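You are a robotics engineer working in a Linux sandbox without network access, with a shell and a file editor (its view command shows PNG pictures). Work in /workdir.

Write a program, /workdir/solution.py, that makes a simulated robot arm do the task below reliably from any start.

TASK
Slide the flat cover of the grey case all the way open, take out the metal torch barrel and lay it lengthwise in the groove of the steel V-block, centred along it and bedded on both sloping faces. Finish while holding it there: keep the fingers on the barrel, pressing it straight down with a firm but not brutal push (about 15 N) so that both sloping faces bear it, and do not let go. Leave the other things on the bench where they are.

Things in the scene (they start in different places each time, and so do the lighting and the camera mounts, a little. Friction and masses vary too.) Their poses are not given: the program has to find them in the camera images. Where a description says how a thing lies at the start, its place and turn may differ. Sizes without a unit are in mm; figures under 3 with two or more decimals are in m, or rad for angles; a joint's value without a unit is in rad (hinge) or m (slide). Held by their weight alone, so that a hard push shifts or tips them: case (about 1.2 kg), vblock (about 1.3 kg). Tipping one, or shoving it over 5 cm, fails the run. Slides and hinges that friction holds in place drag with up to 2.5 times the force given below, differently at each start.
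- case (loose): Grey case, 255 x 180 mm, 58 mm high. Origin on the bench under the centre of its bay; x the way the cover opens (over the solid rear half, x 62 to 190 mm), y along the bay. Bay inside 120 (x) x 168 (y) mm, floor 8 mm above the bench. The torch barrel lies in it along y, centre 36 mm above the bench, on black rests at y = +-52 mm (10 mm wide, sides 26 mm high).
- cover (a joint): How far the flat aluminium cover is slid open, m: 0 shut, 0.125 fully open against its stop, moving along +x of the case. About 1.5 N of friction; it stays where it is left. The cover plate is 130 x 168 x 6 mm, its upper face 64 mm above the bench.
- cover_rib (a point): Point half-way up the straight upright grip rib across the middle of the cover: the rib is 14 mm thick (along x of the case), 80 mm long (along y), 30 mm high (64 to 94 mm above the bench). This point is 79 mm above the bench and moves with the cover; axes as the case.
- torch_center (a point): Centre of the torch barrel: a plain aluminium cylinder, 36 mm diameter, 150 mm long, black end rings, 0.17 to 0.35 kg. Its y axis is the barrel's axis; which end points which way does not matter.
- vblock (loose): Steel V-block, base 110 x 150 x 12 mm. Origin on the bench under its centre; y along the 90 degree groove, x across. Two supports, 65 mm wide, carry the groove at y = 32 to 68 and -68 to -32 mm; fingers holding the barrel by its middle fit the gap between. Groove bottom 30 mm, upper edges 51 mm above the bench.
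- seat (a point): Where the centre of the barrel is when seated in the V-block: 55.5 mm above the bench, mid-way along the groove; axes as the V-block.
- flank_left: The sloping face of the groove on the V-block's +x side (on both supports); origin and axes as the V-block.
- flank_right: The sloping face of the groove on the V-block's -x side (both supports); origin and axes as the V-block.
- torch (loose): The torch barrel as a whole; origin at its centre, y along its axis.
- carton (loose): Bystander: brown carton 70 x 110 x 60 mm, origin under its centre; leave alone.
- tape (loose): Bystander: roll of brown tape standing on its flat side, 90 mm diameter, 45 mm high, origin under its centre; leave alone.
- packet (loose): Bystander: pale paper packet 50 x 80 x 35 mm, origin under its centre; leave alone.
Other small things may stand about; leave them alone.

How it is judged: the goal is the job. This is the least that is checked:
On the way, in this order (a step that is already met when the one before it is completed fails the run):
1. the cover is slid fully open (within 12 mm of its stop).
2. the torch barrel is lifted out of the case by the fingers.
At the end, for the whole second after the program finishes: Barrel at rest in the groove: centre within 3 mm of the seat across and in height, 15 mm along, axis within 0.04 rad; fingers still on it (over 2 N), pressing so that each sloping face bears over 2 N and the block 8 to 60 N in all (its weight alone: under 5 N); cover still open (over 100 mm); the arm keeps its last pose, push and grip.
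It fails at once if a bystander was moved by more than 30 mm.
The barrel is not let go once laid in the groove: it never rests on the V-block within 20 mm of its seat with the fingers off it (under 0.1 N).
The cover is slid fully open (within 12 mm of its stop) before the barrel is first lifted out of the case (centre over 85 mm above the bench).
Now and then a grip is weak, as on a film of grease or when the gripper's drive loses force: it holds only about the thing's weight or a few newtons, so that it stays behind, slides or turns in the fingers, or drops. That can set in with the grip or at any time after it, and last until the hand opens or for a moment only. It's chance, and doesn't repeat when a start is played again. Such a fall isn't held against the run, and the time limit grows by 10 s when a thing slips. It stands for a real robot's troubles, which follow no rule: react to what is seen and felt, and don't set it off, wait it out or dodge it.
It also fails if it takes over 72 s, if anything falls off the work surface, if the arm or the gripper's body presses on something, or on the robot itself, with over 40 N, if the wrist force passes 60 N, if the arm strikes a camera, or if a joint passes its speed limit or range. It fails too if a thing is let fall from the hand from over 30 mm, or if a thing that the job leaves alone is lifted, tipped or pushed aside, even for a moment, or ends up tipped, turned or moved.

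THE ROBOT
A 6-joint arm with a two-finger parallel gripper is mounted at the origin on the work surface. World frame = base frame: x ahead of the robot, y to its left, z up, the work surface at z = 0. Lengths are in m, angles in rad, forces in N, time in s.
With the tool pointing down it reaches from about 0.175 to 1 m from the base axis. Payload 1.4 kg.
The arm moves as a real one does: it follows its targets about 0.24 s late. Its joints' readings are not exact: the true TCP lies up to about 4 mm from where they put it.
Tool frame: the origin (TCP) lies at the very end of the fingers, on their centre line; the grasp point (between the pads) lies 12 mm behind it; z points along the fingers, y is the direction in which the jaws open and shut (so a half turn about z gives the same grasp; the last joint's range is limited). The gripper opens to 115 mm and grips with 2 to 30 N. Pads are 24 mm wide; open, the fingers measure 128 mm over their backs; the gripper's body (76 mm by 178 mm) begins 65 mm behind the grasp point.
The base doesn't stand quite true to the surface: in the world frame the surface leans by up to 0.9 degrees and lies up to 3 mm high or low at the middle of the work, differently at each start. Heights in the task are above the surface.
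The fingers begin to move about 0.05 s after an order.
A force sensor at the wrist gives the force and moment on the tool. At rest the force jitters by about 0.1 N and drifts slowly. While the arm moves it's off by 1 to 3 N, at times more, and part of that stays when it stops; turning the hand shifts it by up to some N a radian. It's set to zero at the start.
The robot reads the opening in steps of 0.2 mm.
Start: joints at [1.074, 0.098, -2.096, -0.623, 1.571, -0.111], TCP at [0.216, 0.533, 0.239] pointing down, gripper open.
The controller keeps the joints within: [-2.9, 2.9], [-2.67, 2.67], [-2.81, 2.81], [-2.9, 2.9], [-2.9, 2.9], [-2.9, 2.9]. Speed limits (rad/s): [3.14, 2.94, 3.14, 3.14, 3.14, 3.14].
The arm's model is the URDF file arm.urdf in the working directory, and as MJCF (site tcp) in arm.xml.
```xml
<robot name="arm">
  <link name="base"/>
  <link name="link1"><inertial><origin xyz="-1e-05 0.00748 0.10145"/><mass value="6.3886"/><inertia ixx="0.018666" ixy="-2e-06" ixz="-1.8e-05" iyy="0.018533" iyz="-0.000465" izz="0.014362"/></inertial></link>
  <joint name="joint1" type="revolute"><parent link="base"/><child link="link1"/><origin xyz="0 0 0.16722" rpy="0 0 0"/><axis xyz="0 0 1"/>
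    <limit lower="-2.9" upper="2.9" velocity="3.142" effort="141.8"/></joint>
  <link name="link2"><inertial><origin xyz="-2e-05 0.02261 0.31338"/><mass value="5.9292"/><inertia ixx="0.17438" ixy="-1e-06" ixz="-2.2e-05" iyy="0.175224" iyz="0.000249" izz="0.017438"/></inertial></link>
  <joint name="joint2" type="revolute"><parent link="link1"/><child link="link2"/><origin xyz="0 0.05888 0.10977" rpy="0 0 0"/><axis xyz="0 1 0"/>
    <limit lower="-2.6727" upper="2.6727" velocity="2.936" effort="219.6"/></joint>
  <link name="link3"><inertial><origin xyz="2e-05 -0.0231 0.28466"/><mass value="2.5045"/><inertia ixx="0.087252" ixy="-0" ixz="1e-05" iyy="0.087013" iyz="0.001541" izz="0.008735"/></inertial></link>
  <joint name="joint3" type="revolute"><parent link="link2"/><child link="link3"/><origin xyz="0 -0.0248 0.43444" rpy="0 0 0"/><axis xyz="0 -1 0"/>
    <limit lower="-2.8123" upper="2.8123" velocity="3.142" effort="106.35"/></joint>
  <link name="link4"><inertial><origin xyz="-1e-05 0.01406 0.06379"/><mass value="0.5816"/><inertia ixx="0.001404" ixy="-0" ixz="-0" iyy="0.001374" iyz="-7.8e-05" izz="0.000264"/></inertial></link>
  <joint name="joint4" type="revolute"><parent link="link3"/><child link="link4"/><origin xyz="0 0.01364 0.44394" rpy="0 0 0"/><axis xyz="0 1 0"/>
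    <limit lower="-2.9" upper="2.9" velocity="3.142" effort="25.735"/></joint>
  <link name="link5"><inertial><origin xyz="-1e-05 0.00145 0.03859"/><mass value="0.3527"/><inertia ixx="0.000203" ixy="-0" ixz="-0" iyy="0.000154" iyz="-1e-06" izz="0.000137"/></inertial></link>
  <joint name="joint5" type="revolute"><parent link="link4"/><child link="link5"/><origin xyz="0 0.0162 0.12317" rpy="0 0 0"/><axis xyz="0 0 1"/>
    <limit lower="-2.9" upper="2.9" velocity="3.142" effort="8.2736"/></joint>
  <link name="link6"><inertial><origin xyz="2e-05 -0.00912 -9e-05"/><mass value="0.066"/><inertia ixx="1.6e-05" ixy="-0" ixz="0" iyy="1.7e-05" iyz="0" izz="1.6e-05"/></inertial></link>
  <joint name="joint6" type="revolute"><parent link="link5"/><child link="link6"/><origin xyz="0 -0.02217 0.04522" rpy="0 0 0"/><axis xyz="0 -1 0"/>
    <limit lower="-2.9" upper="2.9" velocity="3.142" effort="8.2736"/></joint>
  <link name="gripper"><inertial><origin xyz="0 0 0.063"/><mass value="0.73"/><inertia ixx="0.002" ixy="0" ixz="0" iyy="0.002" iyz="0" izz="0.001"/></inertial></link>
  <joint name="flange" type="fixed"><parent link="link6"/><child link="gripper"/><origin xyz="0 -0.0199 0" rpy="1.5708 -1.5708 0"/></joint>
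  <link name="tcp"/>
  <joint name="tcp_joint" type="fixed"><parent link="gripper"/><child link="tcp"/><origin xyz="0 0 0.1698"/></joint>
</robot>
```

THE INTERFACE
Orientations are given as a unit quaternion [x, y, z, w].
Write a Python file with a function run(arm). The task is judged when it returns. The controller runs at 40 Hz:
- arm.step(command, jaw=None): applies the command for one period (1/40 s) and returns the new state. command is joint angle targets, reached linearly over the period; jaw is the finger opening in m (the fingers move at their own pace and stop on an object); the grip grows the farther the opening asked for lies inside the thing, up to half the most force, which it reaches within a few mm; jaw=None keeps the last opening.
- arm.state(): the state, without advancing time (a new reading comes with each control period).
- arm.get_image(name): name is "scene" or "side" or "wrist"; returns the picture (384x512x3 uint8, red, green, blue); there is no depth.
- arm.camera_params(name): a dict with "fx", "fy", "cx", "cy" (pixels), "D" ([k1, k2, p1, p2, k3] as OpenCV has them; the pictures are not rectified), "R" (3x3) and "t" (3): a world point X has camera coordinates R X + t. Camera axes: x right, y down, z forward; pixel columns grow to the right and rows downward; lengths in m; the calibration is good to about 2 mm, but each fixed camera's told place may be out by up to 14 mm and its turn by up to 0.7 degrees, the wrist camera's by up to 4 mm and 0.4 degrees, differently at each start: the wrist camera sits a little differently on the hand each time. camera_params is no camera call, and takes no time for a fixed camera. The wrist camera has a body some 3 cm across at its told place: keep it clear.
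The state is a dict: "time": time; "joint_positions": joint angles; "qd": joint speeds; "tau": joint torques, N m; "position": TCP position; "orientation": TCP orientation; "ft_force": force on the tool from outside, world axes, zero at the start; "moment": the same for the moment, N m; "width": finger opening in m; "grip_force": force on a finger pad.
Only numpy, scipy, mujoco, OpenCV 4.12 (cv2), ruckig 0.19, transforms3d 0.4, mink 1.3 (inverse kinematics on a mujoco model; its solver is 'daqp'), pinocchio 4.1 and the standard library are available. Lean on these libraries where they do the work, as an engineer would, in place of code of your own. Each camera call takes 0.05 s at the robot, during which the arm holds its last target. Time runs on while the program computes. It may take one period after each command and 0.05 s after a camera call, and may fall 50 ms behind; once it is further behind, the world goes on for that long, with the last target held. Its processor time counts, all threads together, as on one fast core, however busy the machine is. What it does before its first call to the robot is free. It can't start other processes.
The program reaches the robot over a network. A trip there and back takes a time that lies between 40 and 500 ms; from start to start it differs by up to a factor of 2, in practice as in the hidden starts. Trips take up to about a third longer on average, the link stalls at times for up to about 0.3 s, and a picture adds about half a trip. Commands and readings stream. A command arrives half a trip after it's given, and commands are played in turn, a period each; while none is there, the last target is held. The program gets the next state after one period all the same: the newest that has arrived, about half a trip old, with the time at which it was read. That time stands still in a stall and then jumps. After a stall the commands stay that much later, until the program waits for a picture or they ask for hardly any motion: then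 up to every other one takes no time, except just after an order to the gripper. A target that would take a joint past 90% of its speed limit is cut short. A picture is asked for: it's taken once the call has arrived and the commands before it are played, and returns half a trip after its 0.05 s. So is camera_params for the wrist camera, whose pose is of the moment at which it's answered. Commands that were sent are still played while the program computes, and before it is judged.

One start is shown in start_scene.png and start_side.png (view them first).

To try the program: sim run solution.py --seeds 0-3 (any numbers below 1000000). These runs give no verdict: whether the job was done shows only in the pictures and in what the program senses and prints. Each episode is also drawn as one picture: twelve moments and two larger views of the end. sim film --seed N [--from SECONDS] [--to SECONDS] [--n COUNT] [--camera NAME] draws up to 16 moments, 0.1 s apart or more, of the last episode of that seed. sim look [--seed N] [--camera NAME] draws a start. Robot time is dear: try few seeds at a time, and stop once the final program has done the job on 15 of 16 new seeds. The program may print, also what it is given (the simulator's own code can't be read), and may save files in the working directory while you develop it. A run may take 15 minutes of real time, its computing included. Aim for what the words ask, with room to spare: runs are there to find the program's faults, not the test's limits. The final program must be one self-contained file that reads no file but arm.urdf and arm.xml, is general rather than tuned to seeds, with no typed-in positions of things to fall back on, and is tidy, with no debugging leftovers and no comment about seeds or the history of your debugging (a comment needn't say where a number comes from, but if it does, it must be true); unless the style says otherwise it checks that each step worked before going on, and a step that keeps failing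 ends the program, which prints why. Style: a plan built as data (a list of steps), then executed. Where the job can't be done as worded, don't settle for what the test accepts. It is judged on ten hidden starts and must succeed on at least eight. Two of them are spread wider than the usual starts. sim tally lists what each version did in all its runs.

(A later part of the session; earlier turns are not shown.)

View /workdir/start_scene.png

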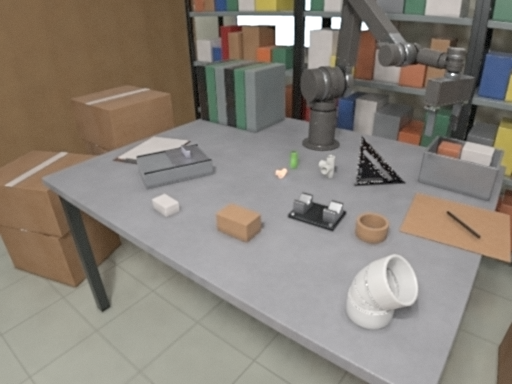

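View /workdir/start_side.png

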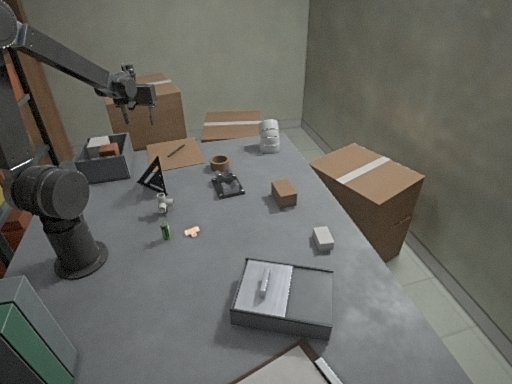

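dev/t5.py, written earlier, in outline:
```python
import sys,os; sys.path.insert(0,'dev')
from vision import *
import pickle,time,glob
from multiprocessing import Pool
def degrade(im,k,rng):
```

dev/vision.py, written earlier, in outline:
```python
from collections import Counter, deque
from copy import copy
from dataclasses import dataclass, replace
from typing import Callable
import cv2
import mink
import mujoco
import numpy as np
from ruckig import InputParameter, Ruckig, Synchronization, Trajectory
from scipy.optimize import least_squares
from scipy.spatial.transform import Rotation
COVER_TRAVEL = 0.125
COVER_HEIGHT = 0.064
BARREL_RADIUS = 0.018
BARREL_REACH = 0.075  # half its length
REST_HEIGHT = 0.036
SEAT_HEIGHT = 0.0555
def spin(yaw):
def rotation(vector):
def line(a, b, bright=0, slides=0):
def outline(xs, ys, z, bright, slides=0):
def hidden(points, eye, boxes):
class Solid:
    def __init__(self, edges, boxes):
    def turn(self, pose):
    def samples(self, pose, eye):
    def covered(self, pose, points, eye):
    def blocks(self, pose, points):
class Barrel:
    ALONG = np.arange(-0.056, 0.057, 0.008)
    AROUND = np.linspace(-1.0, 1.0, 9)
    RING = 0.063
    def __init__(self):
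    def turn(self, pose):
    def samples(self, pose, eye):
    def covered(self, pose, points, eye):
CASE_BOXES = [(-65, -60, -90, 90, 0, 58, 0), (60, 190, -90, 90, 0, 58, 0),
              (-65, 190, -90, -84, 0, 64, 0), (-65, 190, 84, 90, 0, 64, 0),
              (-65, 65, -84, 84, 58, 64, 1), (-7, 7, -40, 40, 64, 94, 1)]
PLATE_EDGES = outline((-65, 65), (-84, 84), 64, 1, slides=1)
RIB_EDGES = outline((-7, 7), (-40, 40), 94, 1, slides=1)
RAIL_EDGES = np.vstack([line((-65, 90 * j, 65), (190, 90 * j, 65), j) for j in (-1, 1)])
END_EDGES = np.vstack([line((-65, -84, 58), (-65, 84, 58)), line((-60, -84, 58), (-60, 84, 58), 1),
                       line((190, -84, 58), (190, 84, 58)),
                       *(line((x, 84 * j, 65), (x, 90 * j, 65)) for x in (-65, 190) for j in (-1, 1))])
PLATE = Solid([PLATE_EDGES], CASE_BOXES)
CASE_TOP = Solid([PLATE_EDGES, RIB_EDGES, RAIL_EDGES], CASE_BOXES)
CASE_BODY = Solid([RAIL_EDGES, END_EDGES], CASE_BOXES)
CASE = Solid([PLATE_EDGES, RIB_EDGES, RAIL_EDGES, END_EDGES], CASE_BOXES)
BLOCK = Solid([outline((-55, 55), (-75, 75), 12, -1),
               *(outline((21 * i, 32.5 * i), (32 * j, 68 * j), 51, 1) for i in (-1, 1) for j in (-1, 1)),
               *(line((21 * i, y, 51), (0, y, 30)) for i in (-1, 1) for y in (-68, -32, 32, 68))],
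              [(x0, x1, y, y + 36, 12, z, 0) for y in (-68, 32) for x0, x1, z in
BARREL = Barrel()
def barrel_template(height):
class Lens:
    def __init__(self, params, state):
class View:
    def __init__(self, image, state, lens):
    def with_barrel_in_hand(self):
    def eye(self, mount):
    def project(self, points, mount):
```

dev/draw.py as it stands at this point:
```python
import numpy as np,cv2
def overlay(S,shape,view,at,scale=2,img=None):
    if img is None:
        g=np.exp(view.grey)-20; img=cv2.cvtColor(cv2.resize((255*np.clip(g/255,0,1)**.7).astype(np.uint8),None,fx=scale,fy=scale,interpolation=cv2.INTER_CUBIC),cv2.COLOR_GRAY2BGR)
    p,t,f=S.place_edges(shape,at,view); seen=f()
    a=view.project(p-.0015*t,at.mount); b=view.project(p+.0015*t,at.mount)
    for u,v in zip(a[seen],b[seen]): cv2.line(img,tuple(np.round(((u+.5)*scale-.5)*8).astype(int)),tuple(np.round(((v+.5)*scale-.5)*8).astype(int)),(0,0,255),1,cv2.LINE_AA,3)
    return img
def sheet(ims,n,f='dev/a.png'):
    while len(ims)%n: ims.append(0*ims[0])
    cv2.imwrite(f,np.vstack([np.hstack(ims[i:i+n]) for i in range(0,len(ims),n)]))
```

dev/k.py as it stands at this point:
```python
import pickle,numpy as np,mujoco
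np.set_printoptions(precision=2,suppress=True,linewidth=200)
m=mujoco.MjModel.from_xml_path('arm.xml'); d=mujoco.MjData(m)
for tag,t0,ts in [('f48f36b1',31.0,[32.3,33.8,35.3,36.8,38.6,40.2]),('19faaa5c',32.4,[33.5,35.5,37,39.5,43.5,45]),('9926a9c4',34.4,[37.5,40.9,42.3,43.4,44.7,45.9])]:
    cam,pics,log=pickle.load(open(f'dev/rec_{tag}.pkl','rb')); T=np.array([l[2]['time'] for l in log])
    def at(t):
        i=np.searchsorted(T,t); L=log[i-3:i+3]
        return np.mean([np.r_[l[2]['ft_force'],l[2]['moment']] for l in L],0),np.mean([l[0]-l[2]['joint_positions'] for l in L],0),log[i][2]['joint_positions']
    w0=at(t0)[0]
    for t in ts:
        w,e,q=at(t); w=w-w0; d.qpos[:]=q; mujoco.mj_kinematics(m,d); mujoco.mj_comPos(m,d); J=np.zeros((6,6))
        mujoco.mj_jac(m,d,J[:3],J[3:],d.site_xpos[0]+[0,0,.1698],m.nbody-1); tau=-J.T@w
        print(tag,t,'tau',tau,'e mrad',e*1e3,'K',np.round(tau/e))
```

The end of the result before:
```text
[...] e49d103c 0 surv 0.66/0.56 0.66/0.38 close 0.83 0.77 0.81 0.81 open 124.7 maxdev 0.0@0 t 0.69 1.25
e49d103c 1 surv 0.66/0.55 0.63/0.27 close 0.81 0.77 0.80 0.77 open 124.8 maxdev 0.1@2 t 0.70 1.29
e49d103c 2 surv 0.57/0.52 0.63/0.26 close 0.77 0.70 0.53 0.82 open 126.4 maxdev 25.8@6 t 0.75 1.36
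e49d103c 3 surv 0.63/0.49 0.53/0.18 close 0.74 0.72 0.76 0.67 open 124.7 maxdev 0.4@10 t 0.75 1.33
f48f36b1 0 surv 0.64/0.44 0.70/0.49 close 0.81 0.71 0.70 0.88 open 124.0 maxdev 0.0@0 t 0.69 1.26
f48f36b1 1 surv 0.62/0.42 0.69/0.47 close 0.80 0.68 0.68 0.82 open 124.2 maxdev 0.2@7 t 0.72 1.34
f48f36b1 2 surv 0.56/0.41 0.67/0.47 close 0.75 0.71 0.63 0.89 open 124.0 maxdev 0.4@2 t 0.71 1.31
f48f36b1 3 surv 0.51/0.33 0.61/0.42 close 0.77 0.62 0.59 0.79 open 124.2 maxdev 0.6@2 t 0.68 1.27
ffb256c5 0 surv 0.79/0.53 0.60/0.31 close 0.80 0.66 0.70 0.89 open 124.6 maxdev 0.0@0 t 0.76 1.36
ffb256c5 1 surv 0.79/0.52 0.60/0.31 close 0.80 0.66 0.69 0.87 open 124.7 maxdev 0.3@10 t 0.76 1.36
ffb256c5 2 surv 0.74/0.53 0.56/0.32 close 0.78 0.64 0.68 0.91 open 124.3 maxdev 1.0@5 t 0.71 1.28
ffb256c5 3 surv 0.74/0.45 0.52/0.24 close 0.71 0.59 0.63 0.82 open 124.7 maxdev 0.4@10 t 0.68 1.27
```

```bash
cd /workdir; cat > dev/t6.py <<'E'
from t5 import *
import vision as S
from draw import *
np.set_printoptions(precision=4)
ims=[]
for tag,k in (('e49d103c',2),('c4bbf63d',2)):
    cam,pics,log=pickle.load(open(f'dev/rec_{tag}.pkl','rb')); lens=Lens(*cam); rng=np.random.default_rng(0); z=np.zeros(6)
    vs=[View(degrade(p[1],k,rng),p[2],lens) for p in pics[:6]]; G=lambda x,y,a:Estimate(np.array([x,y,0,a,0]),np.zeros(2),z)
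    F=[fit(CASE_TOP,vs[:2],G(*g),(5,3),ON_BENCH) for g in search(vs[:2],CASE_TOP.edges,2*np.pi,z,3)]; print([(e.pose,round(e.support,2)) for e in F]); c=best(F)
    b=best(fit(BLOCK,vs[:2],G(*g),(5,3),ON_BENCH) for g in search(vs[:2],BLOCK.edges,np.pi,z,3)); B=fit(BLOCK,vs[2:4],b,(12,6,3,2),ON_BENCH,calibrate=True)
    C=fit_case([vs[4]],replace(c,mount=B.mount)); C2=fit_case([vs[5]],replace(C,pose=np.r_[C.pose[:4],.127])); print(C.pose,C2.pose)
    ims+=[overlay(S,CASE,vs[4],C),overlay(S,CASE,vs[5],C2)]
sheet(ims,2)
E
PYTHONPATH=dev python dev/t6.py
```

View /workdir/dev/a.png

```text
Traceback (most recent call last):
  File "/workdir/dev/t6.py", line 1, in <module>
    from t5 import *
  File "/workdir/dev/t5.py", line 2, in <module>
    from vision import *
  File "/workdir/dev/vision.py", line 11, in <module>
    import cv2
ModuleNotFoundError: No module named 'cv2'
```

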